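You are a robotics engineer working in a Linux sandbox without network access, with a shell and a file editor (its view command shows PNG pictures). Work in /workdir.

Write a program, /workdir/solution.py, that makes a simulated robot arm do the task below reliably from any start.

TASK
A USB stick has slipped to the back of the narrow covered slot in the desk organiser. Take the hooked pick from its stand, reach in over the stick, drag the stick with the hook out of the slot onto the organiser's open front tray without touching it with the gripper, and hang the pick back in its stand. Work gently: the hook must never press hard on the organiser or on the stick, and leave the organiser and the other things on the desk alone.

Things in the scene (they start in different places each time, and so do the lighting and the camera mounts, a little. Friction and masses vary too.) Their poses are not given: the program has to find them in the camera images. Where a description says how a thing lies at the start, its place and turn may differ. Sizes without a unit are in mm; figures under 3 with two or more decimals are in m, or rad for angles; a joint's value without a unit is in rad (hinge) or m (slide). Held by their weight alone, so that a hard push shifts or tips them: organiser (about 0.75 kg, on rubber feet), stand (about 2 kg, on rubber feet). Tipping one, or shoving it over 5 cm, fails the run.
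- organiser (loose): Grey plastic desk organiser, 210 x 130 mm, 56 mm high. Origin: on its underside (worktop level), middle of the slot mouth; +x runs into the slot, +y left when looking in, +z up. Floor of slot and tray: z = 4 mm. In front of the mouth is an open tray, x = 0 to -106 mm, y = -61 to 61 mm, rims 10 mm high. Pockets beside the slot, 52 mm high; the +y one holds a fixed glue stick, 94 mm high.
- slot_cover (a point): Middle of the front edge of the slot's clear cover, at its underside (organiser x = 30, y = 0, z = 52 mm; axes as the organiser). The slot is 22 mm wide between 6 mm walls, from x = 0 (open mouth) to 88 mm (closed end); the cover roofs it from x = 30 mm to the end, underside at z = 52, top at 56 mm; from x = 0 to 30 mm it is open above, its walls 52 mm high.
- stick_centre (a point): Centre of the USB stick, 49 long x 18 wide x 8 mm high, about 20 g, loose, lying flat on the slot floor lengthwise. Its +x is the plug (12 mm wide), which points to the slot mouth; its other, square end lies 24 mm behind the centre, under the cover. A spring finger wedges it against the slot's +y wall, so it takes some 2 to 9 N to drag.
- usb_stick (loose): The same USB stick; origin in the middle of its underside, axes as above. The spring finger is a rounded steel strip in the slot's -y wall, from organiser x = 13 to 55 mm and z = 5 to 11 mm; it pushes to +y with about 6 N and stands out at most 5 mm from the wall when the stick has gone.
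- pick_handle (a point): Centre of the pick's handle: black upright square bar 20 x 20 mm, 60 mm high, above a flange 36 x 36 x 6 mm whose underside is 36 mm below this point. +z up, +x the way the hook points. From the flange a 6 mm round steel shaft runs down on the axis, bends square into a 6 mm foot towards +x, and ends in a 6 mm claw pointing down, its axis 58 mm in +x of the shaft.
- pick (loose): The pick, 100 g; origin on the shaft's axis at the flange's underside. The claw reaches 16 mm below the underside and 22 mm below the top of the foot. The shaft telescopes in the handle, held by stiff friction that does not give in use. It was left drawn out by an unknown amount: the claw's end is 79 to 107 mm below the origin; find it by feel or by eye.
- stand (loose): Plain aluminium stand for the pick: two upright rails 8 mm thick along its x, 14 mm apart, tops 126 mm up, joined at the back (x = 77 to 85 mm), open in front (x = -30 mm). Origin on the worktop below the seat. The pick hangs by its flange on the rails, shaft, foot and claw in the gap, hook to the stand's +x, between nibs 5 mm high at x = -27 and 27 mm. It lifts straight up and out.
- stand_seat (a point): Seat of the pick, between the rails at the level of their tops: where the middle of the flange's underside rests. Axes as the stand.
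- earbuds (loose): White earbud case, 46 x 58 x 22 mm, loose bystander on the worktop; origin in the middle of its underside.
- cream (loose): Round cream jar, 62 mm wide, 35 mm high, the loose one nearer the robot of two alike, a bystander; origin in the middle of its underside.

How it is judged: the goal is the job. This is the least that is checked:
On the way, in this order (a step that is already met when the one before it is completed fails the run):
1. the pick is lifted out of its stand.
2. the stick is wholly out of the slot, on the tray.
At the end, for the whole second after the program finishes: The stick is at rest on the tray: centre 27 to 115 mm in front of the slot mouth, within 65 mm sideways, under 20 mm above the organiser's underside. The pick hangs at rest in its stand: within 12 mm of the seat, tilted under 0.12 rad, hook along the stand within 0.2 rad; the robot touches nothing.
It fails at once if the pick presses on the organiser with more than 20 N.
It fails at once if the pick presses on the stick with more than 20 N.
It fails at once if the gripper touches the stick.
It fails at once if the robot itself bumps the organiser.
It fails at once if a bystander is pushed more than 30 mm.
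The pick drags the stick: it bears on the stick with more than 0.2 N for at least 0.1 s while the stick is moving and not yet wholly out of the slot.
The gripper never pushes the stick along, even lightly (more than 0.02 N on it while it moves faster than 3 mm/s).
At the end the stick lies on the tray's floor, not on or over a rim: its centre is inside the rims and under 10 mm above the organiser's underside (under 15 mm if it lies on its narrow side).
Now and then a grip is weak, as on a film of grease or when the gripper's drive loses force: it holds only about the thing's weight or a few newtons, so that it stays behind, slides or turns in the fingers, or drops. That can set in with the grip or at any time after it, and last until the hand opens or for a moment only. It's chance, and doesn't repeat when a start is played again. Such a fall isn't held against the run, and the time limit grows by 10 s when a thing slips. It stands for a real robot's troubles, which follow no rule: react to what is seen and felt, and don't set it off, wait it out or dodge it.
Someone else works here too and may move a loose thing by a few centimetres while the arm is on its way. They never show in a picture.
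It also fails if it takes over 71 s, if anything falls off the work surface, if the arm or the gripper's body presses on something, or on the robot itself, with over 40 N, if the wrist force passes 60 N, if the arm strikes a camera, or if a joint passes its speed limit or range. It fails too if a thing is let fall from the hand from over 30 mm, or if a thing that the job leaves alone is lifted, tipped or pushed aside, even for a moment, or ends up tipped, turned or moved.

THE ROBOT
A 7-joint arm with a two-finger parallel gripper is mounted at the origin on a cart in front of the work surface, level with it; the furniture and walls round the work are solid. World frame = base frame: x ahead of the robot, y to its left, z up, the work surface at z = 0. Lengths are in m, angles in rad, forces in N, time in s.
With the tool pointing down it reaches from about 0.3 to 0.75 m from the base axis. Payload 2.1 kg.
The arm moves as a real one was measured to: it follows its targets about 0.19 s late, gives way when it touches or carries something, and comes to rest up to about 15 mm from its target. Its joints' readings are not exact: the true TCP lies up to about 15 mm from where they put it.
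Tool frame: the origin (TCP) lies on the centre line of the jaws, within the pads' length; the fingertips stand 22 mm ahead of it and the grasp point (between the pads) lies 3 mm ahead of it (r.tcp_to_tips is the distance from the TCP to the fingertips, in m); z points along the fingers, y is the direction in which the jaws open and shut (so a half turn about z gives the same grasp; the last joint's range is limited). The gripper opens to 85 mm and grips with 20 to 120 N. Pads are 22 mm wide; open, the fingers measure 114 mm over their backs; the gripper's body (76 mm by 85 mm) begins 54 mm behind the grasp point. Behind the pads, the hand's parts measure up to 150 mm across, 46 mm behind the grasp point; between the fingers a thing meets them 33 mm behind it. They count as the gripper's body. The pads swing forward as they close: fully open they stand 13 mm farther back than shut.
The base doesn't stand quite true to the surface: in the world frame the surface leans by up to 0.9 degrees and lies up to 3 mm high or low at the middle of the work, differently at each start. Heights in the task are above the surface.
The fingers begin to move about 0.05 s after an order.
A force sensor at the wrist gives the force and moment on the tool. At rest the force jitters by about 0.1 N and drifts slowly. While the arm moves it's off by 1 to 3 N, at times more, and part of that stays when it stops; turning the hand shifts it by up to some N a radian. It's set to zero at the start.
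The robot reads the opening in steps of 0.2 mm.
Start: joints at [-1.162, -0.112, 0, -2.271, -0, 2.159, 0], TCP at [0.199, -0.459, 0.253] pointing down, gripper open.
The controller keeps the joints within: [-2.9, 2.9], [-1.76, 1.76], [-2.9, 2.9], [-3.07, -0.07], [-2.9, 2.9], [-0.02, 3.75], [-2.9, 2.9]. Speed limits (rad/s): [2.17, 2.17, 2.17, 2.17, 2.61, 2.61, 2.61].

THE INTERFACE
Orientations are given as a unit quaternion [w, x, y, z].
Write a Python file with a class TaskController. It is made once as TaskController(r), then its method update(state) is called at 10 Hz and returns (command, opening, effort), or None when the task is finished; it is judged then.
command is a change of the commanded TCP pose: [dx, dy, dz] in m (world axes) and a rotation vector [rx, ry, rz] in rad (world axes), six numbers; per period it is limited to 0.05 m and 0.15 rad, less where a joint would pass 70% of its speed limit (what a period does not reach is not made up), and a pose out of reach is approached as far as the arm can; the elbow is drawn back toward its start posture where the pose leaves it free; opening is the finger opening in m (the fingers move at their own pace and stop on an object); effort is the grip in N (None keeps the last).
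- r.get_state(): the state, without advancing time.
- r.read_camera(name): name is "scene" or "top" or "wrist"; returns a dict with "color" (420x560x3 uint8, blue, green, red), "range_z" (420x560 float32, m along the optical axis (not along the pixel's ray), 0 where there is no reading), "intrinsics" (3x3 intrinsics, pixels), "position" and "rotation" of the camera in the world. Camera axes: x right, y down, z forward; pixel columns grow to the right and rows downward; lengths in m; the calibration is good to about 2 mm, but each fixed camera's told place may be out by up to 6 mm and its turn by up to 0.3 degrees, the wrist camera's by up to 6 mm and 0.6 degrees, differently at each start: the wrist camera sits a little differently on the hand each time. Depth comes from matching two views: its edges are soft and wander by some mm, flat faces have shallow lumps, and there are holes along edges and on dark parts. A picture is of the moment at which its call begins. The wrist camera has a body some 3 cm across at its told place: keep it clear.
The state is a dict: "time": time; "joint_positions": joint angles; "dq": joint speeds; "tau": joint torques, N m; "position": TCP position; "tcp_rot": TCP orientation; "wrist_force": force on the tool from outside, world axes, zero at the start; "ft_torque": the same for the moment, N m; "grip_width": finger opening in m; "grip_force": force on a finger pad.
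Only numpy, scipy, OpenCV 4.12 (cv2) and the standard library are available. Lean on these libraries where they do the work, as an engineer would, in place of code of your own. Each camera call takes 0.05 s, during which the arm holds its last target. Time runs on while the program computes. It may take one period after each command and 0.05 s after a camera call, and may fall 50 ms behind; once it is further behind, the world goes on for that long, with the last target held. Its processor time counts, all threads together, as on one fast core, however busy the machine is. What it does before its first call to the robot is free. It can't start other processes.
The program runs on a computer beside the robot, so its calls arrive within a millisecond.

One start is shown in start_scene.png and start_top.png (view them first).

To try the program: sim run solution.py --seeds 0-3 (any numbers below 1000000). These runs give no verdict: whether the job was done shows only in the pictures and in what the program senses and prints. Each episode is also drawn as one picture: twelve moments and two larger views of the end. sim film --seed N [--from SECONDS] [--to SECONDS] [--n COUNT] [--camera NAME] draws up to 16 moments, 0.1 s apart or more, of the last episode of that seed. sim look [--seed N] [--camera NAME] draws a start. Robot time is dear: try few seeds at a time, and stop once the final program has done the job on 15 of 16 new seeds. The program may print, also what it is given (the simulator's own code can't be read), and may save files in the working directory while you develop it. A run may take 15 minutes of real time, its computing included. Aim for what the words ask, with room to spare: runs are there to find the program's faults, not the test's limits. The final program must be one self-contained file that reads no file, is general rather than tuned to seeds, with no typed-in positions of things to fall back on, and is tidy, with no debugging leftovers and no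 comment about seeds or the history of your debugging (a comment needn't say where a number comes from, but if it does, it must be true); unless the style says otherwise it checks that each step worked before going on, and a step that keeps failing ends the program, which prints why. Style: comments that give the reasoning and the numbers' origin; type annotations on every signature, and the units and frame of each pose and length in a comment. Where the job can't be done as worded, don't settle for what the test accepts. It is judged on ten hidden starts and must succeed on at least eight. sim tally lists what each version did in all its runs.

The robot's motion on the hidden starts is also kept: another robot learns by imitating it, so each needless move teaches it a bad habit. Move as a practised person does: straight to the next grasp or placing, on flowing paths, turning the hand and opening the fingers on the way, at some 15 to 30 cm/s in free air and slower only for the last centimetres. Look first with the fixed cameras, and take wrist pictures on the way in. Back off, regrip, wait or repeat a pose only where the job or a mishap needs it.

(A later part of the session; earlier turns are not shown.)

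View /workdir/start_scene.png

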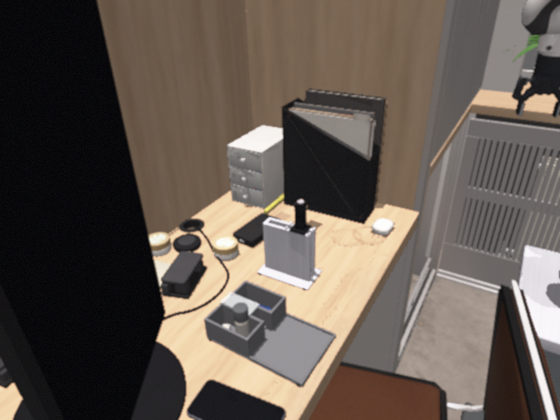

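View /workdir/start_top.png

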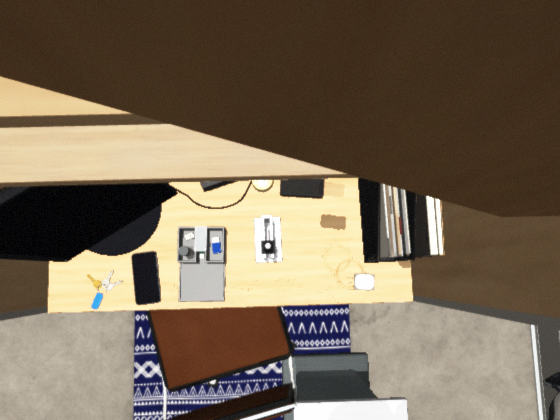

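```bash
cd /workdir; cat > a.py <<'E'
from fit import *
import solution as S
log,pics=pickle.load(open('data/r_595_074.pkl','rb'))
ts=np.array([l['st']['time'] for l in log])
for l in log:
    if 13<l['st']['time']<17:
        T=S.pose(l['st']['position'],S.from_wxyz(l['st']['tcp_rot']));print(round(l['st']['time'],2),(l['target']*1000).round(1),(S.to_vector(T)*1000).round(1),(l['sag']*1000).round(1))
rows=[]
for t in (8.0,11.0,21.4):
    n,st,c=min(pics,key=lambda p:abs(p[1]['time']-t));c=dec(c);l=log[abs(ts-st['time']).argmin()]
    T=S.pose(st['position'],S.from_wxyz(st['tcp_rot']));P=S.Picture(c,1,T[:3,:3]@l['me'])
    L=S.within(S.into(T@l['in_tool'],P.points),(-.04,-.025,-.1),(.08,.025,.08))
    rows.append(np.hstack([ortho(L,0,2,1,(-.04,.08),(-.09,.07),(-.02,.02),3500),ortho(L,1,2,0,(-.03,.03),(-.09,.07),(-.02,.07),3500),ortho(L[L[:,2]<.02],0,1,2,(-.04,.08),(-.08,.08),(-.1,.02),3500),cv2.resize(c['color'],(747,560))]))
cv2.imwrite('pics/z.png',np.vstack(rows))
E
python3 a.py
```

View /workdir/pics/z.png

```text
13.15 [ 601.4   71.1  147.9  -18.3  -29.4 -197.8] [ 614.1   66.9  147.8  -24.5  -19.3 -199. ] [ -6.9  -2.3  -1.1 -12.4   1.9 -10.4]
13.3 [ 597.1   72.2  147.9  -17.2  -30.1 -197.8] [ 614.1   67.4  147.8  -24.2  -19.2 -198.1] [ -5.2  -2.6  -1.4 -12.7   2.8  -9.7]
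13.45 [ 592.9   73.3  147.9  -16.   -32.4 -200.4] [ 613.4   68.6  147.6  -23.3  -19.5 -196.3] [ -3.1  -3.   -1.5 -13.7   4.6  -9. ]
13.6 [ 588.5   74.4  147.9  -14.5  -28.7 -201.2] [ 610.5   70.4  147.5  -21.2  -21.9 -193.3] [ -0.8  -3.2  -1.5 -14.3   6.2  -8. ]
13.75 [ 584.1   75.6  147.8  -14.1  -32.2 -200.3] [ 607.9   70.9  146.9  -17.8  -32.3 -192. ] [  1.8  -3.6  -1.8 -14.3   5.   -6.4]
13.9 [ 579.7   76.8  147.7  -10.3  -31.4 -194.4] [ 604.    71.4  146.6  -15.5  -37.5 -190.7] [  4.4  -4.1  -2.1 -14.2   3.1  -4.1]
14.05 [ 575.3   77.9  147.7   -8.9  -31.6 -189. ] [ 597.9   72.4  146.6  -13.7  -38.4 -188.1] [  6.4  -4.6  -2.3 -14.    1.5  -1.4]
14.2 [ 570.9   79.1  147.7   -8.9  -33.2 -194.4] [ 590.6   73.8  146.7  -12.3  -36.5 -184.8] [  7.7  -5.   -2.5 -14.    1.    1.3]
14.35 [ 566.6   80.2  147.7  -10.5  -34.7 -198.2] [ 583.3   75.1  146.8  -11.3  -33.8 -181.5] [  8.6  -5.4  -2.7 -14.5   0.7   3.1]
14.5 [ 562.2   81.4  147.8  -12.1  -35.9 -199.6] [ 576.9   76.6  146.9   -9.9  -32.9 -184.2] [  9.1  -5.8  -2.9 -14.6   0.7   4.2]
14.65 [ 558.    82.7  147.8  -13.1  -36.4 -200.8] [ 571.1   78.   146.9   -8.5  -32.6 -190. ] [  9.3  -6.   -3.  -14.2   1.1   5.2]
14.8 [ 553.7   83.8  147.9  -13.5  -35.2 -202.7] [ 565.7   79.5  146.9   -7.2  -32.1 -194.7] [  9.4  -6.2  -3.2 -13.2   1.9   5.9]
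14.95 [ 549.6   84.8  147.9  -15.1  -36.9 -202.6] [ 558.6   82.   147.2   -7.   -27.5 -197.3] [  8.8  -6.1  -3.3 -11.9   4.1   6.4]
15.1 [ 545.5   85.5  147.9  -14.8  -39.4 -200.5] [ 551.6   84.7  147.4   -7.3  -23.  -199.8] [  7.6  -5.7  -3.4 -10.7   7.1   6.6]
15.25 [ 541.2   86.3  147.9  -13.6  -40.6 -201.9] [ 546.2   86.4  147.5   -7.6  -20.4 -202.1] [ 6.3 -5.2 -3.4 -9.4 10.3  6.6]
15.4 [ 536.9   87.2  147.9  -12.8  -41.3 -202.1] [ 542.5   87.2  147.4   -6.7  -22.6 -202.7] [ 5.3 -4.8 -3.5 -7.6 13.3  6.3]
15.55 [ 532.6   88.1  147.9  -12.7  -40.2 -201.1] [ 539.3   87.7  147.2   -5.5  -26.1 -204.4] [ 4.5 -4.5 -3.7 -5.8 15.9  5.4]
15.7 [ 528.2   89.1  147.8  -12.1  -41.5 -202.3] [ 536.    88.2  147.1   -4.6  -28.8 -205.6] [ 3.9 -4.2 -3.9 -4.1 18.2  4.7]
15.85 [ 523.9   90.2  147.8  -12.7  -39.8 -201.1] [ 532.3   88.8  147.    -5.6  -30.2 -204.8] [ 3.4 -3.9 -4.1 -2.8 20.2  4.2]
16.0 [ 519.5   91.2  147.9  -12.3  -39.3 -201.4] [ 528.5   89.6  146.9   -7.1  -32.3 -204.7] [ 3.  -3.7 -4.3 -1.9 21.6  3.5]
16.15 [ 515.1   92.2  147.9  -13.2  -38.8 -200.4] [ 524.4   90.4  146.8   -9.   -32.9 -203.6] [ 2.6 -3.6 -4.5 -1.4 23.2  3.3]
16.38 [ 512.1   92.8  147.8  -13.   -40.5 -201.1] [ 518.6   91.6  146.9  -10.5  -32.7 -202.8] [ 2.4 -3.5 -4.8 -0.9 25.   2.9]
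16.58 [ 511.9   92.8  147.8  -12.   -40.7 -203.6] [ 514.5   92.1  146.9  -11.9  -33.1 -201.9] [ 2.2 -3.6 -5.  -0.7 26.3  2.5]
16.73 [ 513.2   92.6  160.2  -11.9  -40.4 -203.1] [ 512.1   92.5  146.7  -12.6  -34.8 -202.1] [ 1.9 -3.5 -5.2 -0.7 26.8  2.3]
16.88 [ 514.2   92.4  173.   -11.9  -40.6 -204. ] [ 510.3   92.8  146.9  -12.5  -36.  -203.3] [ 1.6 -3.5 -5.3 -0.7 27.6  2.2]
```

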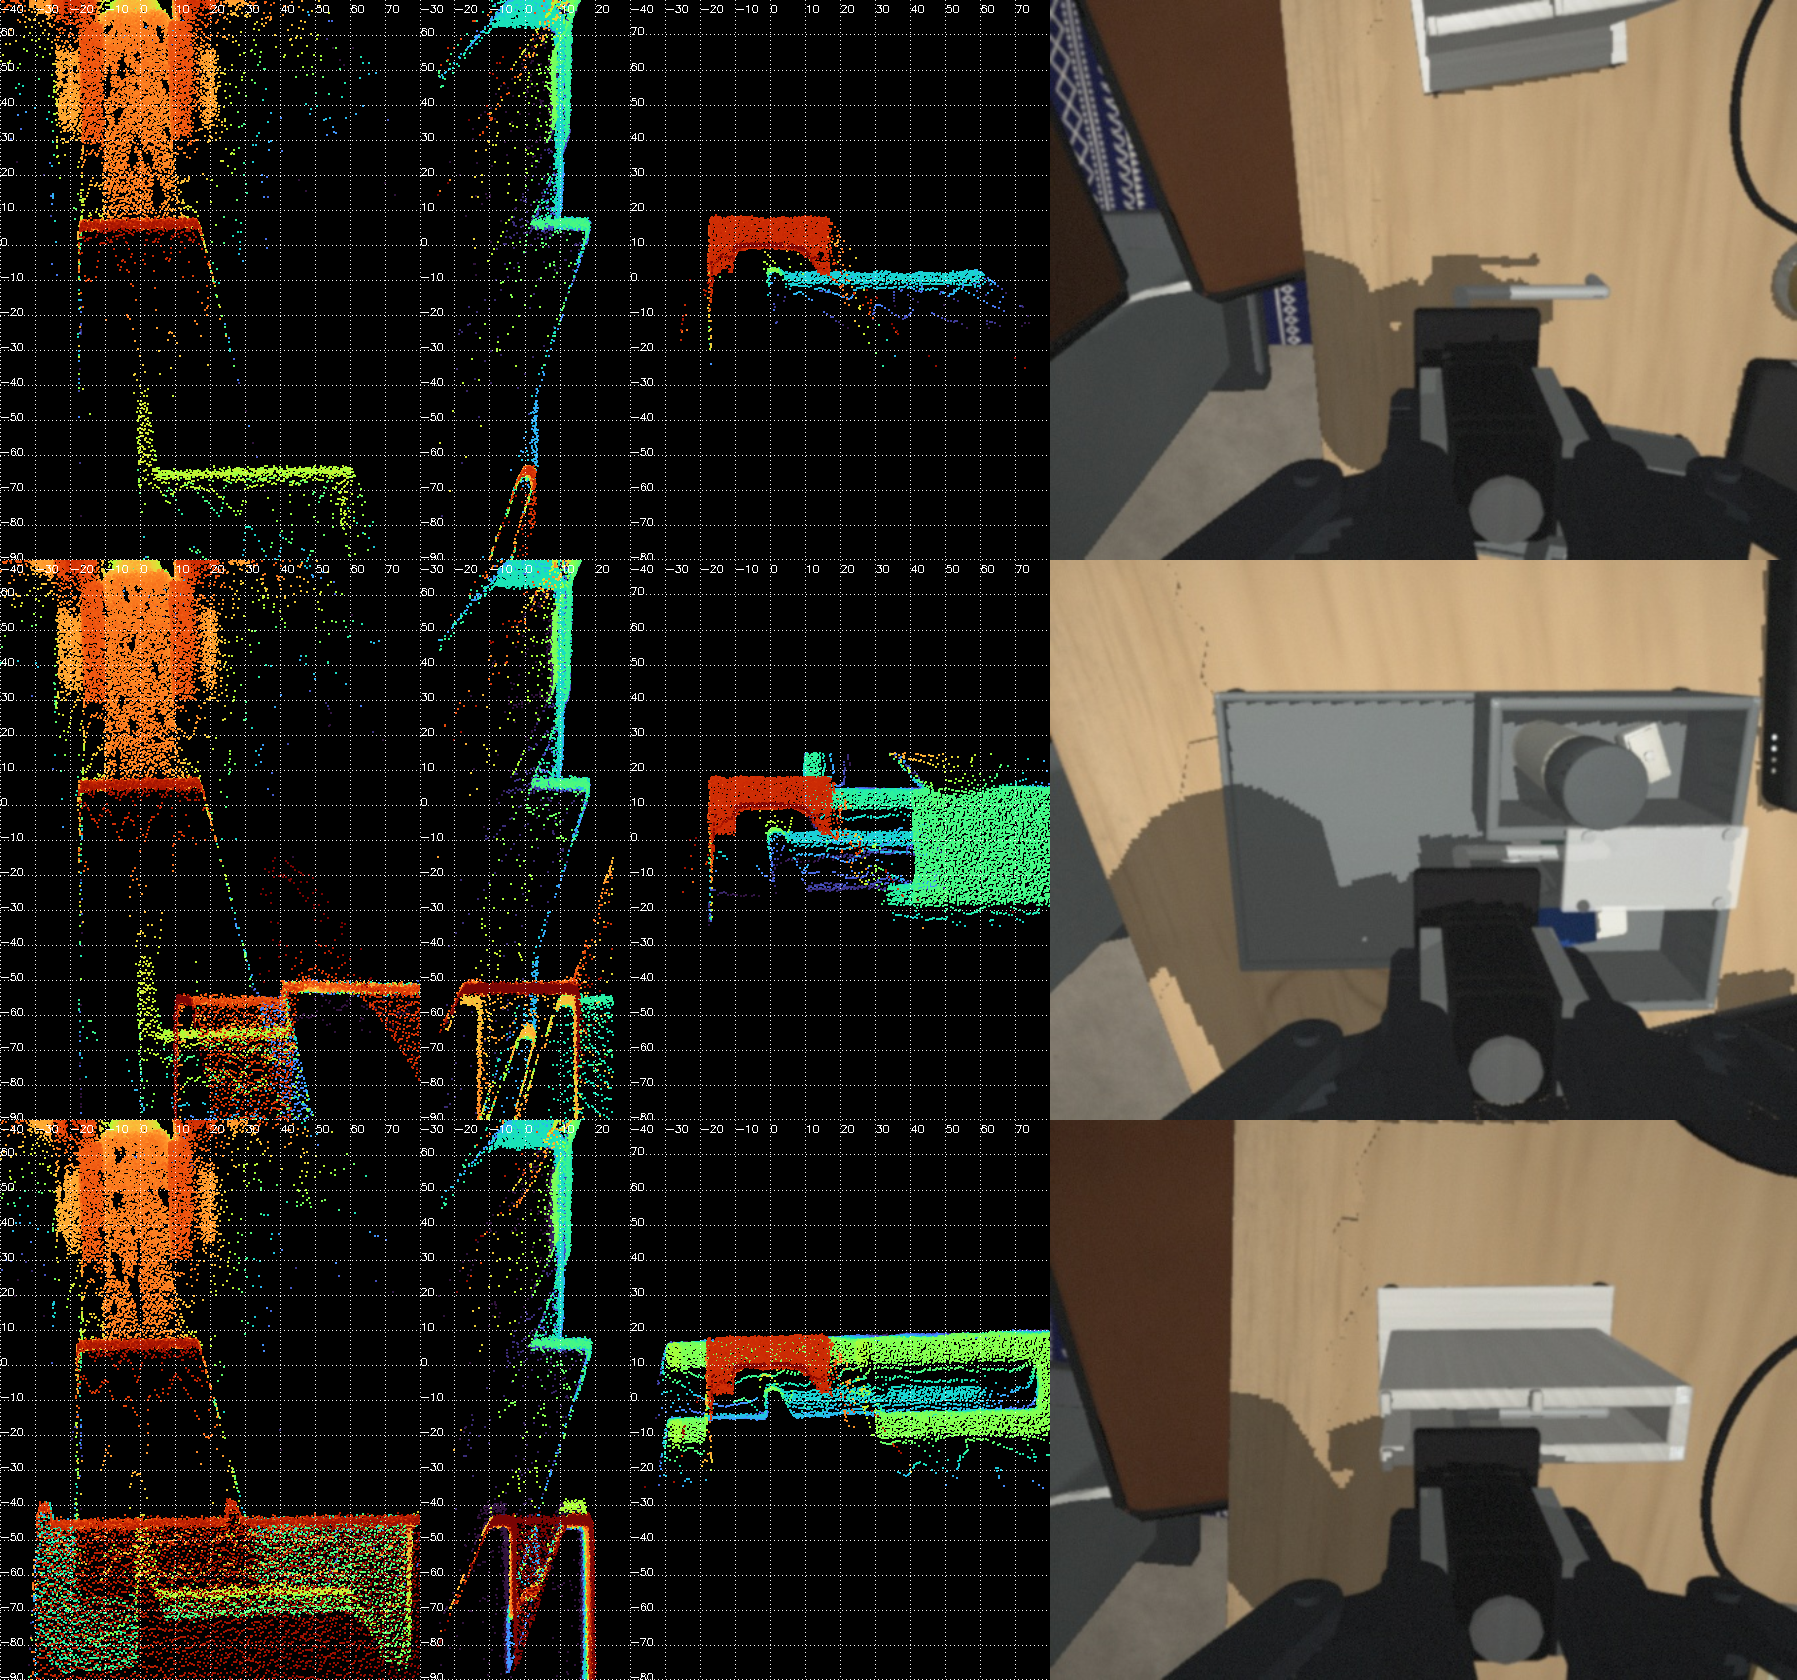

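```bash
cd /workdir; python3 - <<'E'
s=open('solution.py').read()
s=s.replace('''DOWN = turn_of(TOOL_IN_PICK)
''','''CONTROL_POINT = inv(TOOL_IN_PICK) @ shift(REACH, 0, -(LONGEST + SHORTEST) / 2)
''')
a=s.index('def to_vector');b=s.index('class Picture')
s=s[:a]+'''def to_vector(tool: Array) -> Array:
    frame = tool @ CONTROL_POINT
    return np.r_[frame[:3, 3], turn_of(frame).as_rotvec()]


def from_vector(vector: Array) -> Array:
    return pose(vector[:3], Rotation.from_rotvec(vector[3:6])) @ inv(CONTROL_POINT)


'''+s[b:]
s=s.replace('''    return (points - frame[:3, 3]) @ frame[:3, :3]
''','''    return cv2.transform(points.reshape(-1, 1, 3), np.linalg.inv(frame)[:3]).reshape(points.shape)
''')
s=s.replace('''    return points[((points > low) & (points < high)).all(axis=1)]
''','''    return cv2.inRange(points.reshape(-1, 1, 3), tuple(map(float, low)), tuple(map(float, high))).ravel() > 0
''')
s=s.replace('''        self.points = pixels @ (self.eye[:3, :3] @ inv(self.intrinsics)).T + self.eye[:3, 3]
''','''        back_projection = np.c_[self.eye[:3, :3] @ inv(self.intrinsics), self.eye[:3, 3]]
        self.points = cv2.transform(pixels[:, None], back_projection)[:, 0]
''')
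s=s.replace('''        body = ((local > low - 8 * MM) & (local < high + 8 * MM)).all(axis=1) & (local[:, 2] > 15 * MM)
        ground = (abs(local) < (0.13, 0.13, 8 * MM)).all(axis=1)
''','''        body = within(local, np.r_[low[:2] - 8 * MM, 15 * MM], high + 8 * MM)
        ground = within(local, (-0.13, -0.13, -8 * MM), (0.13, 0.13, 8 * MM))
''')
s=s.replace('''        if frame is None:
            yaw''','''        if frame is None and (self.seen_at < 0 or picture.check(self.frame, self.marks)[1] > 0.08):
            yaw''').replace("there > 0.3 and","there > 0.25 and")
a=s.index('class Pick:');b=s.index('class Way')
s=s[:a]+'''class Pick:
    MARKS = MM * np.vstack([np.mgrid[-14:15:4, 12:17:2, 6:7].reshape(3, -1).T,
                            np.mgrid[-6:7:4, 10:11, 10:35:6].reshape(3, -1).T])

    def __init__(self) -> None:
        self.lengths: list[float] = []
        self.grasp(inv(TOOL_IN_PICK))

    def grasp(self, in_tool: Array) -> None:
        self.in_tool = self.grasped = in_tool
        self.sightings = 0

    @property
    def length(self) -> float:
        return float(np.median(self.lengths)) if self.lengths else LONGEST

    @property
    def claw_in_tool(self) -> Array:
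        return self.in_tool @ shift(REACH, 0, -self.length)

    def refine(self, picture: Picture, frame: Array, hook_free: bool) -> Array | None:
        local = into(frame, picture.points)
        handle = within(local, MM * np.array([-24, -26, -8]), MM * np.array([24, 26, 30]))
        boxes, points = HANDLE_BOXES, thin(picture.points[handle], 600)
        if len(points) < 100:
            return None
        if self.lengths and hook_free:
            foot_top = HOOK_HEIGHT - self.length
            boxes = np.vstack([boxes, (0, REACH + 2.5 * MM, -2.3 * MM, 2.3 * MM, foot_top - 4 * MM, foot_top),
                               (-2.3 * MM, 2.3 * MM, -2.7 * MM, 2.7 * MM, foot_top, 0)])
            hook = within(local, (-7 * MM, -7 * MM, foot_top - 3 * MM), (REACH + 8 * MM, 7 * MM, foot_top + 25 * MM))
            points = np.vstack([points, thin(picture.points[hook], 400)])
        frame = fit(boxes, frame, points, picture.eye, (6 * MM, 4 * MM, 3 * MM, 2 * MM, 2 * MM))
        self.quality = picture.check(frame, self.MARKS)
        return frame if self.quality[0] > 0.6 else None

    def track(self, picture: Picture, tool: Array, hook_free: bool) -> bool:
        before = tool @ self.in_tool
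        frame = self.refine(picture, before, hook_free)
        if frame is None:
            guesses = [before @ pose((0, 0, 0.04), Rotation.from_euler("x", roll)) @ shift(z=slide - 0.04)
                       for roll in np.arange(-0.45, 0.46, 0.075) for slide in np.arange(-40, 21, 4) * MM]
            frame = self.refine(picture, max(guesses, key=lambda guess: picture.check(guess, self.MARKS)[0]), False)
        if frame is None:
            return False
        change = inv(before) @ frame
        turn = turn_of(change).as_rotvec()
        slipped = np.linalg.norm(change[:3, 3]) > 1.5 * MM or abs(turn[0]) > 0.03
        self.sightings += 1
        share = 1.0 if slipped else max(1 / self.sightings, 0.3) if hook_free else 1 / self.sightings ** 2
        self.in_tool = self.in_tool @ pose(share * change[:3, 3], Rotation.from_rotvec(share * turn))
        if self.sightings == 1:
            self.grasped = self.in_tool
        if hook_free and len(self.lengths) < 15:
            local = into(frame, picture.points)
            foot = local[within(local, (24 * MM, -6 * MM, HOOK_HEIGHT - LONGEST - 6 * MM),
                                (52 * MM, 6 * MM, HOOK_HEIGHT - SHORTEST + 4 * MM))]
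            if len(foot) > 50:
                self.lengths.append(HOOK_HEIGHT - np.percentile(foot[:, 2], 75))
        return True


'''+s[b:]
s=s.replace('''        if adapt:
            self.sag += (to_vector(self.tool) - expected - self.sag) * 0.35 / (1 + speed / 0.15)
''','''        gain = np.array([0.65, 0.65, 0.65 * (not touching), 0.15, 0.15, 0.15]) / (1 + speed / 0.2)
        self.sag += (to_vector(self.tool) - expected - self.sag) * gain
''').replace("speed: float = 0.0, adapt: bool = True","speed: float = 0.0, touching: bool = False").replace("adapt: bool = True, settle","touching: bool = False, settle").replace("offset, speed, adapt)","offset, speed, touching)")
s=s.replace("np.sqrt(limits ** 2 + 2 * ACCELERATION * distance + braking ** 2)","np.sqrt((limits + braking) ** 2 + 2 * ACCELERATION * distance)")
s=s.replace("MM = 0.001","MM = 0.001\ncv2.setNumThreads(1)").replace("OPEN = 0.06","OPEN = 0.055")
s=s.replace('''class Failure(Exception):
    pass
''','''class Failure(Exception):
    pass


class Mishap(Exception):
    pass
''')
s=s.replace('''                        return "not lined up"''','''                        raise Mishap("could not line up")''')
a=s.index('    def survey')
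s=s[:a]+'''    def survey(self) -> None:
        top = Picture(self.robot.read_camera("top"), 1, np.zeros(3))
        for thing in (self.stand, self.organiser):
            thing.frame, score = thing.search(top.points, np.array([0.55, 0.2]), 0.3, 0.0, 1.0)
            if score < 0.3:
                raise Failure(f"the {thing.name} is not to be seen")
        points = into(self.tool, self.look().points)
        half = self.state["grip_width"] / 2
        pads = [side[within(side, (-0.02, half - 0.009, -0.02), (0.02, half + 0.014, -0.003))]
                for side in (points, points * (1, -1, 1))]
        inner = [np.percentile(pad[:, 1], 15) for pad in pads]
        near = np.percentile(np.vstack(pads)[:, 0], 15)
        self.mount_error = np.array([near + 11 * MM, (inner[0] - inner[1]) / 2, 0])

    def seat(self, height: float = 0.0) -> Array:
        return self.stand.frame @ shift(z=RAIL_TOP + height)

    def in_stand(self) -> bool:
        x, y, z = self.claw_in(self.stand)[:3, 3]
        return 0 < x < 0.1 and abs(y) < 0.02 and z < RAIL_TOP

    def in_slot(self) -> bool:
        x, y, z = self.claw_in(self.organiser)[:3, 3]
        return -5 * MM < x < 0.1 and abs(y) < 0.02 and z < 0.05

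    def tare(self) -> None:
        self.force_zero, self.force = self.state["wrist_force"], np.zeros(3)

    def guard(self, limit: float) -> None:
        if np.linalg.norm(self.force) > limit:
            raise Mishap(f"met a force of {np.linalg.norm(self.force):.0f} N")

    def follow(self, thing: Thing, picture: Picture) -> None:
        if np.linalg.norm((self.tool - thing.frame)[:2, 3]) < 0.18:
            thing.track(picture, self.time)

    def carry(self, thing: Thing, force_limit: float = 9.0) -> Picture:
        picture = self.look()
        if self.state["grip_width"] < 0.015 or not self.pick.track(picture, self.tool, not self.in_stand() and not self.in_slot()):
            raise Mishap("lost the pick")
        self.guard(force_limit)
        self.follow(thing, picture)
        return picture

    def take_pick(self) -> Steps:
        def watch() -> None:
            self.guard(12.0)
            if np.linalg.norm((self.tool - self.stand.frame)[:2, 3]) < 0.18:
                self.stand.track(self.look(), self.time)

        def over(height: float) -> Array:
            return self.seat(height) @ TOOL_IN_PICK

        def lined_up() -> bool:
            return (self.time - self.stand.seen_at < 0.4
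                    and np.linalg.norm(into(self.seat(), self.tool[:3, 3])[:2]) < 12 * MM)

        def route() -> list[Way]:
            swing = [Way(pose((x, y, 0.29), turn_of(over(0))), FAST) for x, y in ((0.27, -0.2), (0.36, 0.03))]
            return swing + [Way(over(0.13), FAST), Way(over(0.02), NEAR), Way(over(0), SLOW)]

        yield from self.travel(route, watch, (3, lined_up), settle=0.2)
        self.opening = 0.0
        for _ in range(10):
            yield self.command(self.target)
            if self.state["grip_force"] > 10:
                break
        self.pick.grasp(inv(self.tool) @ self.seat())
        self.tare()

    def reach_in(self) -> Steps:
        start, up, organiser = from_vector(self.target), self.stand.frame[:3, 2], self.organiser

        def lined_up() -> bool:
            _, y, z = self.claw_in(organiser)[:3, 3]
            return self.time - organiser.seen_at < 0.5 and abs(y - MM) < 5 * MM and z < 0.06

        def route() -> list[Way]:
            return [Way(shift(*up * (self.pick.length - 0.015)) @ start, 0.18),
                    Way(shift(*up * (self.pick.length + 0.04)) @ start, FAST),
                    Way(self.claw_at(organiser, -0.04, MM, 0.15), FAST),
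                    Way(self.claw_at(organiser, -0.04, MM, PASS_HEIGHT), NEAR),
                    Way(self.claw_at(organiser, 0.01, MM, PASS_HEIGHT), 0.1),
                    Way(self.claw_at(organiser, 0.078, MM, PASS_HEIGHT), SLOW)]

        yield from self.travel(route, lambda: self.carry(organiser) is None, (4, lined_up), settle=0.15)

    def drag(self) -> Steps:
        organiser = self.organiser
        self.tare()
        touched = yield from self.travel(
            lambda: [Way(self.claw_at(organiser, 0.078, 2 * MM, FLOOR - 5 * MM), 0.03)],
            lambda: self.force[2] > 2.0, touching=True)
        height = self.claw_in(organiser)[2, 3] + MM
        print("touch", touched, self.claw_in(organiser)[:3, 3])
        self.halt()
        yield from self.travel(lambda: [Way(self.claw_at(organiser, -0.026, 2 * MM, height), SLOW)],
                               lambda: self.carry(organiser, 15.0) is None)
        local = into(organiser.frame, self.look().points)
        tray = local[within(local, (-0.1, -0.055, -5 * MM), (-3 * MM, 0.055, 0.02))]
        above = tray[:, 2] - np.median(tray[:, 2])
        stick = tray[(above > 4.5 * MM) & (above < 10 * MM)]
        print("stick", len(stick), np.percentile(stick, (5, 50, 95), axis=0).round(3).tolist() if len(stick) else None)

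    def hang_pick(self) -> Steps:
        stand, organiser = self.stand, self.organiser

        def lined_up() -> bool:
            x, y, _ = self.claw_in(stand)[:3, 3]
            return self.time - stand.seen_at < 0.4 and abs(y) < 3 * MM and abs(x - REACH) < 8 * MM

        def route() -> list[Way]:
            return [Way(self.claw_at(organiser, -0.022, 2 * MM, 0.04), 0.2),
                    Way(self.claw_at(organiser, -0.022, 2 * MM, 0.18), FAST),
                    Way(self.claw_at(stand, REACH, 0, 0.175), 0.2),
                    Way(self.claw_at(stand, REACH, 0, 0.105), 0.1),
                    Way(self.claw_at(stand, REACH, 0, RAIL_TOP - self.pick.length + 0.005), NEAR)]

        yield from self.travel(route, lambda: self.carry(stand) is None, (3, lined_up), settle=0.15)
        self.tare()
        touched = yield from self.travel(
            lambda: [Way(self.claw_at(stand, REACH, 0, RAIL_TOP - self.pick.length - 0.006), CREEP)],
            lambda: self.force[2] > 2.0, touching=True)
        print("seat", touched, into(self.seat(), (self.tool @ self.pick.in_tool)[:3, 3]))
        self.halt()
        self.opening = OPEN
        for _ in range(2):
            yield self.command(self.target, touching=True)
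        yield from self.travel(lambda: [Way(self.seat(0.07) @ TOOL_IN_PICK, 0.2)], lambda: self.guard(12.0))
        picture = self.look()
        stand.track(picture, self.time)
        frame = self.pick.refine(picture, self.seat(), False)
        print("hangs", None if frame is None else (inv(self.seat()) @ frame)[:3, 3], self.pick.quality)

    def run(self) -> Steps:
        self.target = to_vector(self.tool)
        self.sent_times, self.sent, self.sag = [self.time - 0.1, self.time], [self.target] * 2, np.zeros(6)
        self.survey()
        try:
            yield from self.take_pick()
            yield from self.reach_in()
            yield from self.drag()
            yield from self.hang_pick()
        except Mishap as mishap:
            print(self.time, mishap)
            self.halt()
            for _ in range(10):
                self.look()
                yield self.command(self.target)
'''
open('solution.py','w').write(s)
E
sh mk.sh; sim run d.py --seeds 2-2; python3 rep.py - 3 30
```

```text
seed 2: ran (18.86 s, 0.76 s of it while the program computed)
  peaks (forces smoothed over 0.04 s; joint_speed as a share of its limit): {'wrist_N': 3.66, 'joint_speed': 0.46}
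  printed:
    touch True [ 0.07495411 -0.00044744  0.00251338]
    stick 258 [[-0.064, -0.019, 0.01], [-0.043, -0.011, 0.012], [-0.029, 0.003, 0.014]]
    seat True [0.00291876 0.00164252 0.00024404]
    hangs [0.00421505 0.00133144 0.00034186] (np.float64(0.9545454545454546), np.float64(0.0))
    data/r_589_113.pkl
seed 2 drawn, picture: /workdir/pics/film_12_2.png
1 run
3.07 c2 org claw -104.9 16.0 139.9 -0.8 -0.6 -5.1 | obj 589.0 113.0 4.0 -10.0 0.00 0.00 | pick -0.0 0.0 0.0 0.0 0.0 -0.0 L107.0 F -1.1 -0.3 -0.1 g55.0 0
3.17 c2 org claw -95.0 41.2 140.8 -1.0 -0.7 -5.0 | obj 589.0 113.0 4.0 -10.0 0.00 0.00 | pick -0.0 0.0 0.0 0.0 0.0 -0.0 L107.0 F 0.2 -0.8 0.2 g55.0 0
3.27 c4 org claw -85.0 66.7 142.4 -1.1 -0.7 -4.9 | obj 589.0 113.0 4.0 -10.0 0.00 0.00 | pick -0.0 0.0 0.0 0.0 0.0 -0.0 L107.0 F -0.9 -1.1 -0.7 g55.0 0
3.37 c3 org claw -73.6 93.6 144.5 -1.1 -1.0 -4.8 | obj 589.0 113.0 4.0 -10.0 0.00 0.00 | pick -0.0 0.0 0.0 0.0 0.0 -0.0 L107.0 F -1.1 -1.8 0.5 g55.0 0
3.47 c101 org claw -60.7 122.9 146.5 -0.6 -1.5 -4.6 | obj 589.0 113.0 4.0 -10.0 0.00 0.00 | pick -0.0 0.0 0.0 0.0 0.0 -0.0 L107.0 F -2.0 -0.4 0.7 g55.0 0
3.62 c32 std claw 21.5 -124.5 142.0 0.4 -0.0 -1.7 | obj 583.7 412.0 11.4 -12.8 0.28 0.00 | pick -0.0 0.0 0.0 0.0 0.0 -0.0 L107.0 F -1.5 -1.3 0.3 g55.0 0
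3.77 c21 std claw 29.5 -88.3 137.9 0.7 0.3 -1.1 | obj 586.8 412.3 11.5 -13.3 0.61 0.00 | pick -0.0 0.0 0.0 0.0 0.0 -0.0 L107.0 F -1.6 0.9 -0.0 g55.0 0
3.92 c21 std claw 40.9 -50.6 131.8 0.9 0.3 -0.8 | obj 586.7 412.6 11.1 -13.0 0.60 0.02 | pick -0.0 0.0 0.0 0.0 0.0 -0.0 L107.0 F 0.1 1.0 1.4 g55.0 0
4.07 c25 std claw 50.0 -20.2 116.5 1.1 0.5 -0.4 | obj 586.2 412.9 10.9 -13.1 0.61 0.00 | pick -0.0 0.0 0.0 0.0 0.0 -0.0 L107.0 F 1.7 -0.1 -0.5 g55.0 0
4.22 c21 std claw 52.7 -5.6 94.0 0.8 1.2 -0.3 | obj 585.4 412.9 10.8 -13.1 0.61 0.00 | pick -0.0 0.0 0.0 0.0 0.0 -0.0 L107.0 F 0.0 0.4 -0.9 g55.0 0
4.37 c20 std claw 55.4 -3.3 82.2 0.4 1.5 -0.4 | obj 585.0 413.1 10.6 -13.2 0.62 0.00 | pick -0.0 0.0 0.0 0.0 0.0 -0.0 L107.0 F -0.7 -0.1 -0.6 g55.0 0
4.52 c20 std claw 59.8 -5.7 80.0 -0.1 1.1 -0.6 | obj 584.8 413.1 10.4 -13.1 0.63 0.00 | pick -0.0 0.0 0.0 0.0 0.0 -0.0 L107.0 F -0.8 -0.2 1.5 g55.0 0
4.67 c26 std claw 62.1 -7.9 69.6 -0.7 0.9 -0.9 | obj 584.5 413.1 10.5 -12.9 0.64 0.00 | pick -0.0 0.0 0.0 0.0 0.0 -0.0 L107.0 F 0.0 -0.4 1.7 g55.0 0
4.82 c29 std claw 62.3 -6.2 48.6 -0.8 0.8 -0.5 | obj 584.5 413.3 10.6 -13.1 0.63 0.00 | pick -0.0 0.0 0.0 0.0 0.0 -0.0 L107.0 F 0.4 0.6 -0.4 g55.0 0
4.97 c21 std claw 61.9 -4.2 27.9 -1.0 0.8 -0.3 | obj 584.0 413.8 10.6 -13.1 0.59 0.00 | pick -0.0 0.0 0.0 0.0 0.0 -0.0 L107.0 F -1.3 -0.9 -1.1 g55.0 0
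5.12 c2 std claw 60.5 -2.4 17.8 -1.0 0.8 -0.3 | obj 584.0 413.8 10.6 -13.1 0.59 0.00 | pick -0.0 0.0 0.0 0.0 0.0 -0.0 L107.0 F -0.3 -0.9 -1.1 g55.0 0
5.22 c1 std claw 59.8 -0.0 16.6 -0.8 0.8 -0.4 | obj 584.0 413.8 10.6 -13.1 0.59 0.00 | pick -0.0 0.0 0.0 0.0 0.0 -0.0 L107.0 F -0.4 -0.6 -0.6 g49.1 0
5.32 c2 std claw 59.3 2.1 15.9 -0.6 0.8 -0.7 | obj 584.0 413.8 10.6 -13.1 0.59 0.00 | pick -0.0 0.0 0.0 0.0 0.0 -0.0 L107.0 F -0.3 -0.3 -0.6 g34.2 0
5.42 c35 std claw 60.9 -2.5 19.1 -0.3 0.3 -1.5 | obj 584.0 413.8 10.6 -13.1 0.59 0.00 | pick 0.7 -5.3 2.7 0.1 -0.5 -0.7 L107.0 F -1.6 -1.1 5.8 g19.5 36
5.57 c18 std claw 60.7 -3.3 19.9 -0.4 0.5 -1.7 | obj 584.0 413.8 10.6 -13.1 0.59 0.00 | pick 0.8 -5.4 2.7 -0.0 -0.1 -0.9 L107.0 F -0.7 -0.2 -1.3 g19.1 78
5.72 c25 std claw 61.8 -2.4 26.0 -0.1 0.3 -1.7 | obj 584.0 413.8 10.6 -13.1 0.59 0.00 | pick 0.7 -5.4 2.7 -0.1 -0.1 -0.9 L107.0 F 0.1 -1.0 -1.7 g19.1 78
5.87 c27 std claw 64.6 0.5 44.6 0.6 -0.2 -1.7 | obj 584.0 413.8 10.6 -13.1 0.59 0.00 | pick 0.7 -5.4 2.7 -0.1 -0.1 -0.9 L107.0 F -0.6 -2.2 -1.8 g19.1 78
6.02 c17 std claw 64.7 -1.5 73.6 0.7 -0.5 -1.6 | obj 584.0 413.8 10.6 -13.1 0.59 0.00 | pick 0.7 -5.4 2.7 -0.1 -0.1 -0.9 L107.0 F -0.4 -0.3 -1.3 g19.1 78
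6.17 c21 std claw 63.5 -4.4 105.7 0.6 -0.7 -1.6 | obj 584.0 413.8 10.6 -13.1 0.59 0.00 | pick 0.7 -5.4 2.7 -0.1 -0.1 -0.9 L107.0 F -0.5 -0.4 -0.2 g19.1 78
6.32 c20 std claw 61.7 -8.5 153.0 0.4 -0.8 -1.7 | obj 584.0 413.8 10.6 -13.1 0.59 0.00 | pick 0.9 -5.4 2.7 -0.1 -0.1 -1.1 L90.2 F -0.4 1.0 0.6 g19.1 78
6.47 c24 std claw 61.8 -21.2 172.7 0.7 -0.7 -1.1 | obj 584.0 413.8 10.6 -13.1 0.59 0.00 | pick 0.9 -5.3 2.7 0.0 -0.1 -1.0 L90.1 F 0.4 1.6 0.9 g19.1 78
6.62 c23 std claw 59.0 -55.6 174.9 -0.0 0.3 -0.3 | obj 584.0 413.8 10.6 -13.1 0.59 0.00 | pick 0.8 -5.3 2.7 0.2 -0.1 -0.9 L90.0 F -0.7 -1.9 -1.5 g19.1 78
6.77 c23 std claw 57.1 -98.5 167.7 -0.4 1.3 0.3 | obj 584.0 413.8 10.6 -13.1 0.59 0.00 | pick 0.8 -5.3 2.7 0.3 -0.1 -0.9 L90.0 F 1.8 0.4 -1.3 g19.1 78
6.92 c33 std claw 54.0 -143.5 160.0 -0.7 2.0 0.8 | obj 584.0 413.8 10.6 -13.1 0.59 0.00 | pick 0.8 -5.3 2.6 0.4 -0.0 -0.9 L90.0 F -0.3 -1.4 0.7 g19.1 78
7.07 c33 org claw -28.1 103.4 152.6 -0.1 2.2 -1.3 | obj 597.5 111.0 9.7 -10.4 0.71 0.01 | pick 0.8 -5.2 2.6 0.4 -0.0 -0.8 L90.0 F -0.7 -0.2 -0.9 g19.1 78
7.22 c38 org claw -34.5 62.2 144.2 -0.4 1.9 -0.9 | obj 597.9 111.0 9.7 -10.5 0.86 0.01 | pick 0.7 -5.2 2.6 0.4 -0.0 -0.9 L90.0 F -0.1 -0.9 -0.7 g19.1 78
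7.37 c33 org claw -39.7 27.9 128.7 -0.5 1.5 -0.6 | obj 597.4 110.8 9.6 -10.3 0.81 0.02 | pick 0.8 -5.2 2.6 0.5 0.1 -0.7 L90.0 F -1.6 -1.5 -0.2 g19.1 78
7.52 c32 org claw -45.0 7.2 102.2 -0.2 1.0 -0.6 | obj 597.6 111.4 9.8 -10.2 0.60 0.00 | pick 0.7 -5.2 2.7 0.5 0.0 -0.7 L90.0 F 0.7 -1.1 -1.7 g19.1 78
7.67 c25 org claw -49.7 2.5 72.7 0.1 0.7 -0.8 | obj 597.0 112.0 9.6 -10.0 0.40 0.00 | pick 0.7 -5.2 2.6 0.5 0.0 -0.7 L90.0 F -0.4 -0.2 -1.4 g19.1 78
7.82 c25 org claw -48.4 3.7 48.3 0.4 0.7 -0.8 | obj 596.5 112.6 9.5 -10.1 0.29 0.00 | pick 0.7 -5.2 2.6 0.5 0.1 -0.7 L90.0 F -2.1 -0.6 -1.2 g19.1 78
7.97 c30 org claw -39.6 3.9 31.8 0.7 0.7 -0.6 | obj 596.2 113.0 9.1 -10.1 0.28 0.00 | pick 0.8 -5.2 2.6 0.5 0.1 -0.6 L90.0 F -1.2 -1.0 -1.7 g19.1 78
8.12 c33 org claw -23.0 3.2 26.2 0.9 0.6 -0.8 | obj 596.0 112.8 8.8 -10.0 0.39 0.00 | pick 0.7 -5.2 2.6 0.6 0.1 -0.7 L90.0 F 0.0 -0.5 -0.3 g19.1 78
8.27 c30 org claw 0.5 4.2 27.5 1.1 -0.1 -0.4 | obj 595.7 112.9 8.3 -10.3 0.60 0.00 | pick 0.7 -5.2 2.6 0.6 0.1 -0.7 L90.0 F -0.6 -0.5 -1.3 g19.1 78
8.42 c30 org claw 22.4 6.0 27.7 1.3 -0.7 -0.5 | obj 595.3 112.6 7.9 -10.1 0.78 0.00 | pick 0.7 -5.2 2.6 0.6 0.1 -0.7 L90.0 F 0.6 -1.2 -0.8 g19.1 78
8.57 c29 org claw 38.8 6.4 25.3 1.4 -1.0 -0.4 | obj 595.0 112.4 7.8 -10.2 0.79 0.00 | pick 0.7 -5.2 2.6 0.6 0.1 -0.7 L90.0 F 0.3 -0.8 -1.5 g19.1 78
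8.72 c31 org claw 50.7 5.5 22.5 1.3 -0.9 -0.4 | obj 594.9 112.2 7.4 -10.1 0.78 0.00 | pick 0.7 -5.2 2.6 0.6 0.1 -0.7 L90.0 F 0.1 -0.6 -1.9 g19.1 78
8.87 c28 org claw 60.7 4.5 21.2 1.2 -0.8 -0.3 | obj 594.8 111.8 7.2 -10.2 0.75 0.00 | pick 0.7 -5.2 2.6 0.6 0.1 -0.7 L90.0 F -0.4 -0.5 -0.7 g19.1 78
9.02 c1 org claw 70.2 3.5 21.2 1.0 -0.7 -0.3 | obj 594.8 111.8 7.2 -10.2 0.75 0.00 | pick 0.7 -5.2 2.6 0.6 0.1 -0.7 L90.0 F -0.8 -0.7 -0.9 g19.1 78
9.12 c2 org claw 74.8 2.9 21.1 0.9 -0.6 -0.3 | obj 594.8 111.8 7.2 -10.2 0.75 0.00 | pick 0.7 -5.2 2.6 0.6 0.1 -0.7 L90.0 F -0.0 -0.7 -0.7 g19.1 78
9.22 c3 org claw 77.4 2.4 20.2 0.9 -0.6 -0.2 | obj 594.8 111.8 7.2 -10.2 0.75 0.00 | pick 0.7 -5.2 2.6 0.6 0.1 -0.7 L90.0 F 0.1 -0.6 -1.5 g19.1 78
9.32 c3 org claw 78.3 2.1 17.9 0.8 -0.4 -0.2 | obj 594.8 111.8 7.2 -10.2 0.75 0.00 | pick 0.7 -5.2 2.6 0.6 0.1 -0.7 L90.0 F -0.3 -0.7 -0.8 g19.1 78
9.42 c2 org claw 77.9 1.6 14.7 0.7 -0.2 -0.2 | obj 594.8 111.8 7.2 -10.2 0.75 0.00 | pick 0.7 -5.2 2.6 0.6 0.1 -0.7 L90.0 F -0.6 -0.3 -0.7 g19.1 78
9.52 c2 org claw 76.9 0.9 11.3 0.5 -0.0 -0.2 | obj 594.8 111.8 7.2 -10.2 0.75 0.00 | pick 0.7 -5.2 2.6 0.6 0.1 -0.7 L90.0 F -0.5 -1.0 -1.3 g19.1 78
9.62 c2 org claw 75.9 0.3 8.1 0.4 0.2 -0.2 | obj 594.8 111.8 7.2 -10.2 0.75 0.00 | pick 0.7 -5.2 2.6 0.6 0.1 -0.7 L90.0 F -0.5 -0.7 -1.2 g19.1 78
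9.72 c2 org claw 75.3 -0.2 5.2 0.3 0.4 -0.2 | obj 594.8 111.8 7.2 -10.2 0.75 0.00 | pick 0.7 -5.2 2.6 0.6 0.1 -0.7 L90.0 F 0.1 -0.7 -0.7 g19.1 78
9.82 c28 org claw 75.3 -0.2 3.1 0.2 0.6 -0.0 | obj 594.4 111.8 6.6 -10.3 0.68 0.00 | pick 0.7 -5.2 2.6 0.6 0.1 -0.7 L90.0 F -1.9 -0.8 2.4 g19.1 79
9.97 c25 org claw 77.0 0.6 3.3 0.2 0.5 -0.1 | obj 594.4 111.6 6.6 -10.1 0.65 0.00 | pick 0.7 -5.2 2.6 0.6 0.1 -0.7 L90.0 F -0.5 -0.8 1.1 g19.1 78
10.12 c32 org claw 77.1 1.0 3.3 0.2 0.5 0.1 | obj 594.2 111.8 6.5 -10.3 0.65 0.00 | pick 0.7 -5.2 2.6 0.6 0.1 -0.7 L90.0 F -0.1 -1.1 0.7 g19.1 78
10.27 c24 org claw 74.7 1.7 3.0 0.1 0.6 0.1 | obj 594.2 111.8 6.5 -10.2 0.66 0.00 | pick 0.7 -5.2 2.6 0.6 0.1 -0.7 L90.0 F 1.2 -1.5 2.2 g19.1 78
10.42 c31 org claw 67.6 3.2 2.9 0.1 0.7 0.5 | obj 594.2 111.9 6.6 -10.2 0.68 0.00 | pick 0.7 -5.2 2.6 0.6 0.1 -0.7 L90.0 F 1.0 -1.1 2.5 g19.1 78
10.57 c26 org claw 59.5 3.7 2.9 0.1 0.3 0.9 | obj 594.1 112.3 6.8 -10.2 0.72 0.00 | pick 0.7 -5.2 2.6 0.6 0.1 -0.7 L90.0 F 3.0 -1.2 0.5 g19.1 78
10.72 c28 org claw 48.7 3.5 2.9 0.2 0.0 1.0 | obj 594.3 112.4 7.1 -10.2 0.73 0.00 | pick 0.7 -5.2 2.6 0.6 0.1 -0.7 L90.0 F 3.3 -0.0 1.1 g19.1 78
10.87 c26 org claw 35.9 3.3 3.0 0.2 -0.0 1.0 | obj 594.2 112.7 7.3 -10.1 0.70 0.00 | pick 0.7 -5.2 2.6 0.6 0.1 -0.7 L90.0 F 2.8 -1.0 1.1 g19.1 78
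11.02 c27 org claw 21.6 2.4 2.9 0.0 0.1 1.0 | obj 594.6 113.0 7.6 -10.3 0.56 0.00 | pick 0.7 -5.2 2.6 0.5 0.1 -0.7 L90.0 F 1.2 -0.4 2.4 g19.1 79
11.17 c29 org claw 6.2 0.4 2.9 -0.1 0.4 0.6 | obj 595.3 112.9 7.9 -9.9 0.47 0.00 | pick 0.7 -5.2 2.6 0.5 0.1 -0.7 L90.0 F 0.5 -0.1 1.9 g19.1 79
11.32 c42 org claw -5.7 -1.1 3.0 -0.2 0.5 0.4 | obj 595.4 113.2 8.1 -9.9 0.37 0.00 | pick 0.7 -5.2 2.6 0.6 0.1 -0.7 L90.0 F 0.2 -0.8 1.9 g19.1 79
11.47 c40 org claw -14.6 -1.6 3.0 -0.3 0.4 0.5 | obj 595.4 113.3 8.3 -9.9 0.31 0.00 | pick 0.8 -5.2 2.6 0.6 0.0 -0.6 L90.0 F 1.1 -0.8 2.0 g19.1 79
11.62 c39 org claw -22.3 -1.2 3.1 -0.4 0.4 0.6 | obj 595.4 113.3 8.3 -9.9 0.25 0.00 | pick 0.8 -5.2 2.6 0.5 0.1 -0.5 L90.0 F 0.8 -0.4 1.5 g19.1 79
11.77 c45 org claw -27.7 -0.7 3.4 -0.4 0.4 0.5 | obj 595.4 113.3 8.3 -9.9 0.25 0.00 | pick 0.5 -5.1 2.7 0.5 0.0 -0.6 L90.0 F 0.4 -0.4 2.2 g19.1 79
11.97 c28 org claw -29.1 -0.3 3.4 -0.4 0.5 0.5 | obj 595.4 113.3 8.3 -9.9 0.25 0.00 | pick 0.5 -5.1 2.7 0.5 0.1 -0.5 L90.0 F 0.5 -0.6 1.7 g19.1 79
12.12 c22 org claw -27.6 0.4 6.1 -0.3 0.2 0.5 | obj 595.4 113.3 8.3 -9.9 0.25 0.00 | pick 0.6 -5.2 2.7 0.5 0.1 -0.4 L90.0 F -0.3 -0.5 -2.5 g19.1 78
12.27 c67 org claw -25.9 0.2 19.4 -0.3 -0.0 0.4 | obj 595.4 113.3 8.3 -9.9 0.25 0.00 | pick 0.6 -5.2 2.7 0.6 0.1 -0.6 L90.0 F 0.5 -1.5 -2.0 g19.1 78
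12.42 c30 org claw -23.1 -0.3 48.9 -0.5 -0.2 0.3 | obj 595.4 113.3 8.3 -9.9 0.25 0.00 | pick 0.6 -5.2 2.7 0.5 0.1 -0.6 L90.0 F -0.4 0.4 -0.6 g19.1 78
12.57 c31 org claw -20.7 -0.8 87.1 -0.6 -0.6 0.3 | obj 595.4 113.3 8.3 -9.9 0.25 0.00 | pick 0.6 -5.2 2.7 0.5 0.1 -0.5 L90.0 F 0.5 -0.6 -1.5 g19.1 78
12.72 c36 org claw -19.6 3.1 126.0 -0.7 -1.0 0.3 | obj 595.4 113.3 8.3 -9.9 0.25 0.00 | pick 0.6 -5.2 2.7 0.5 0.1 -0.6 L90.0 F 0.7 -2.2 0.7 g19.1 78
12.87 c31 org claw -19.4 22.7 157.6 -0.5 -1.4 -0.1 | obj 595.4 113.3 8.3 -9.9 0.25 0.00 | pick 0.6 -5.2 2.7 0.5 0.0 -0.7 L90.0 F -0.4 0.7 0.8 g19.1 78
13.02 c26 org claw -21.9 57.4 176.3 -0.1 -1.8 -0.3 | obj 595.4 113.3 8.3 -9.9 0.25 0.00 | pick 0.6 -5.2 2.7 0.5 -0.0 -0.7 L90.0 F -0.6 -0.1 0.5 g19.1 78
13.17 c33 org claw -24.4 97.9 181.8 0.3 -1.7 -0.6 | obj 595.4 113.3 8.3 -9.9 0.25 0.00 | pick 0.6 -5.2 2.7 0.5 -0.0 -0.7 L90.0 F 0.2 0.1 -0.1 g19.1 78
13.32 c43 std claw 47.7 -152.1 178.5 0.1 -0.9 2.1 | obj 584.0 413.8 10.6 -13.1 0.00 0.00 | pick 0.7 -5.2 2.6 0.5 -0.0 -0.7 L90.0 F 0.2 1.1 -1.1 g19.1 78
13.47 c39 std claw 43.9 -114.7 172.3 0.7 -0.4 1.4 | obj 586.7 411.5 11.7 -12.8 0.72 0.00 | pick 0.7 -5.2 2.6 0.6 -0.0 -0.7 L90.0 F 0.2 -0.1 -0.4 g19.1 78
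13.62 c47 std claw 46.8 -82.1 168.4 0.6 -0.1 1.2 | obj 586.5 412.1 11.7 -13.1 0.93 0.00 | pick 0.6 -5.2 2.6 0.6 -0.1 -0.8 L90.0 F -0.2 -1.7 0.1 g19.1 78
13.77 c44 std claw 49.5 -52.0 164.8 0.5 0.1 0.7 | obj 586.5 412.1 11.5 -12.9 0.94 0.00 | pick 0.8 -5.2 2.6 0.5 -0.0 -0.7 L90.0 F -0.5 -0.0 -1.1 g19.1 78
13.92 c45 std claw 52.8 -24.5 157.3 0.5 0.2 0.6 | obj 585.7 412.4 11.2 -13.0 0.92 0.01 | pick 0.8 -5.2 2.6 0.5 0.0 -0.6 L90.0 F 0.3 0.7 0.2 g19.1 78
14.07 c43 std claw 55.4 -6.7 143.3 0.5 0.5 0.7 | obj 585.1 412.8 11.3 -13.1 0.92 0.00 | pick 0.7 -5.2 2.6 0.5 0.1 -0.6 L90.0 F 0.5 0.2 -1.1 g19.1 78
14.22 c37 std claw 58.3 -1.4 134.3 0.3 0.7 0.3 | obj 584.9 412.8 11.2 -13.0 0.64 0.02 | pick 0.7 -5.2 2.6 0.5 0.1 -0.7 L90.0 F -0.6 -0.0 -2.2 g19.1 78
14.37 c33 std claw 62.1 -1.2 136.4 0.3 0.7 0.3 | obj 584.8 412.6 10.9 -13.0 0.63 0.01 | pick 0.7 -5.2 2.6 0.5 0.1 -0.5 L90.0 F 0.3 -0.8 -0.9 g19.1 78
14.52 c42 std claw 62.5 -1.7 135.7 0.2 0.6 -0.1 | obj 585.1 412.4 10.9 -12.8 0.62 0.01 | pick 0.7 -5.2 2.5 0.5 0.1 -0.6 L90.0 F -0.5 -0.7 -0.6 g19.1 78
14.67 c32 std claw 59.8 -4.2 122.9 -0.4 1.1 -0.1 | obj 584.4 412.7 10.9 -12.9 0.67 0.00 | pick 0.7 -5.2 2.5 0.5 0.1 -0.6 L90.0 F -0.1 0.3 0.5 g19.1 78
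14.82 c37 std claw 57.6 -4.1 101.7 -0.7 1.3 -0.0 | obj 584.8 412.8 11.0 -12.9 0.81 0.00 | pick 0.7 -5.2 2.5 0.5 0.1 -0.6 L90.0 F -1.0 -0.4 -1.6 g19.1 78
14.97 c30 std claw 57.7 -3.1 80.3 -0.9 1.3 -0.0 | obj 583.9 413.3 11.0 -12.9 0.75 0.00 | pick 0.7 -5.2 2.5 0.5 0.1 -0.6 L90.0 F -1.8 -1.2 -0.5 g19.1 78
15.12 c3 std claw 57.8 -2.2 61.7 -0.9 1.2 -0.0 | obj 583.9 413.3 11.0 -12.9 0.75 0.00 | pick 0.7 -5.2 2.5 0.5 0.1 -0.6 L90.0 F -1.1 -0.3 -0.8 g19.1 78
15.22 c2 std claw 58.2 -1.7 51.8 -0.8 1.1 -0.0 | obj 583.9 413.3 11.0 -12.9 0.75 0.00 | pick 0.7 -5.2 2.5 0.5 0.1 -0.6 L90.0 F 0.1 0.4 -2.1 g19.1 78
15.32 c2 std claw 58.6 -1.4 44.4 -0.8 1.0 -0.0 | obj 583.9 413.3 11.0 -12.9 0.75 0.00 | pick 0.7 -5.2 2.5 0.5 0.1 -0.6 L90.0 F -0.9 -0.3 -0.8 g19.1 78
15.42 c2 std claw 59.0 -1.3 40.6 -0.7 0.8 -0.0 | obj 583.9 413.3 11.0 -12.9 0.75 0.00 | pick 0.7 -5.2 2.5 0.5 0.1 -0.6 L90.0 F 0.1 -0.6 -1.0 g19.1 78
15.52 c2 std claw 59.5 -0.8 39.1 -0.7 0.6 0.0 | obj 583.9 413.3 11.0 -12.9 0.75 0.00 | pick 0.7 -5.2 2.5 0.5 0.1 -0.6 L90.0 F -0.5 -0.5 -0.7 g19.1 78
15.62 c2 std claw 60.0 -0.2 37.9 -0.6 0.4 0.1 | obj 583.9 413.3 11.0 -12.9 0.75 0.00 | pick 0.7 -5.2 2.5 0.5 0.1 -0.6 L90.0 F -0.3 -0.8 -0.5 g19.1 78
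15.72 c2 std claw 60.2 0.1 36.4 -0.6 0.2 0.1 | obj 583.9 413.3 11.0 -12.9 0.75 0.00 | pick 0.7 -5.2 2.5 0.5 0.1 -0.6 L90.0 F 0.0 -0.4 -0.8 g19.1 78
15.82 c2 std claw 60.9 0.9 36.2 -0.5 0.0 0.1 | obj 583.9 413.3 11.0 -12.9 0.75 0.00 | pick 0.7 -5.2 2.5 0.5 0.1 -0.6 L90.0 F -1.0 -0.7 2.1 g19.1 79
15.92 c1 std claw 61.5 1.4 36.1 -0.5 -0.1 0.2 | obj 583.9 413.3 11.0 -12.9 0.75 0.00 | pick 0.7 -5.2 2.5 0.5 0.1 -0.6 L90.0 F -0.4 0.2 0.2 g25.0 0
16.02 c2 std claw 61.8 1.1 36.2 -0.6 -0.2 0.2 | obj 583.9 413.3 11.0 -12.9 0.75 0.00 | pick 0.7 -5.2 2.5 0.5 0.1 -0.6 L90.0 F -0.4 -0.7 0.6 g39.9 0
16.12 c2 std claw 62.1 0.9 36.2 -0.7 -0.3 0.2 | obj 583.9 413.3 11.0 -12.9 0.75 0.00 | pick 0.7 -5.2 2.5 0.5 0.1 -0.6 L90.0 F -0.6 -0.4 0.3 g54.1 0
16.22 c3 std claw 62.4 1.0 37.0 -0.7 -0.4 0.2 | obj 583.9 413.3 11.0 -12.9 0.75 0.00 | pick 0.7 -5.2 2.5 0.5 0.1 -0.6 L90.0 F -0.5 -0.6 -0.3 g55.0 0
16.32 c3 std claw 64.0 1.9 41.3 -0.5 -0.7 0.2 | obj 583.9 413.3 11.0 -12.9 0.75 0.00 | pick 0.7 -5.2 2.5 0.5 0.1 -0.6 L90.0 F -0.5 -0.4 -0.8 g55.0 0
16.42 c3 std claw 66.7 3.6 52.1 0.0 -1.1 0.1 | obj 583.9 413.3 11.0 -12.9 0.75 0.00 | pick 0.7 -5.2 2.5 0.5 0.1 -0.6 L90.0 F 0.3 -0.7 -0.9 g55.0 0
16.52 c3 std claw 67.6 3.2 68.7 0.4 -1.3 -0.2 | obj 583.9 413.3 11.0 -12.9 0.75 0.00 | pick 0.7 -5.2 2.5 0.5 0.1 -0.6 L90.0 F -0.1 -1.6 -0.2 g55.0 0
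16.62 c2 std claw 66.8 1.6 87.6 0.7 -1.4 -0.5 | obj 583.9 413.3 11.0 -12.9 0.75 0.00 | pick 0.7 -5.2 2.5 0.5 0.1 -0.6 L90.0 F -0.6 -0.2 -0.4 g55.0 0
16.72 c2 std claw 65.1 -0.3 103.9 0.9 -1.5 -0.7 | obj 583.9 413.3 11.0 -12.9 0.75 0.00 | pick 0.7 -5.2 2.5 0.5 0.1 -0.6 L90.0 F -1.4 -1.4 1.0 g55.0 0
16.82 c2 std claw 63.2 -1.6 113.6 1.1 -1.4 -0.9 | obj 583.9 413.3 11.0 -12.9 0.75 0.00 | pick 0.7 -5.2 2.5 0.5 0.1 -0.6 L90.0 F -1.2 -0.9 1.7 g55.0 0
16.92 c2 std claw 61.5 -2.5 115.3 1.1 -1.2 -0.9 | obj 583.9 413.3 11.0 -12.9 0.75 0.00 | pick 0.7 -5.2 2.5 0.5 0.1 -0.6 L90.0 F -0.3 -1.0 1.6 g55.0 0
17.02 c35 std claw 59.3 -4.8 111.7 0.8 -1.0 -1.0 | obj 583.7 413.4 11.2 -12.9 0.64 0.00 | pick 0.7 -5.2 2.5 0.5 0.1 -0.6 L90.0 F 0.3 -0.4 -0.0 g55.0 0
```

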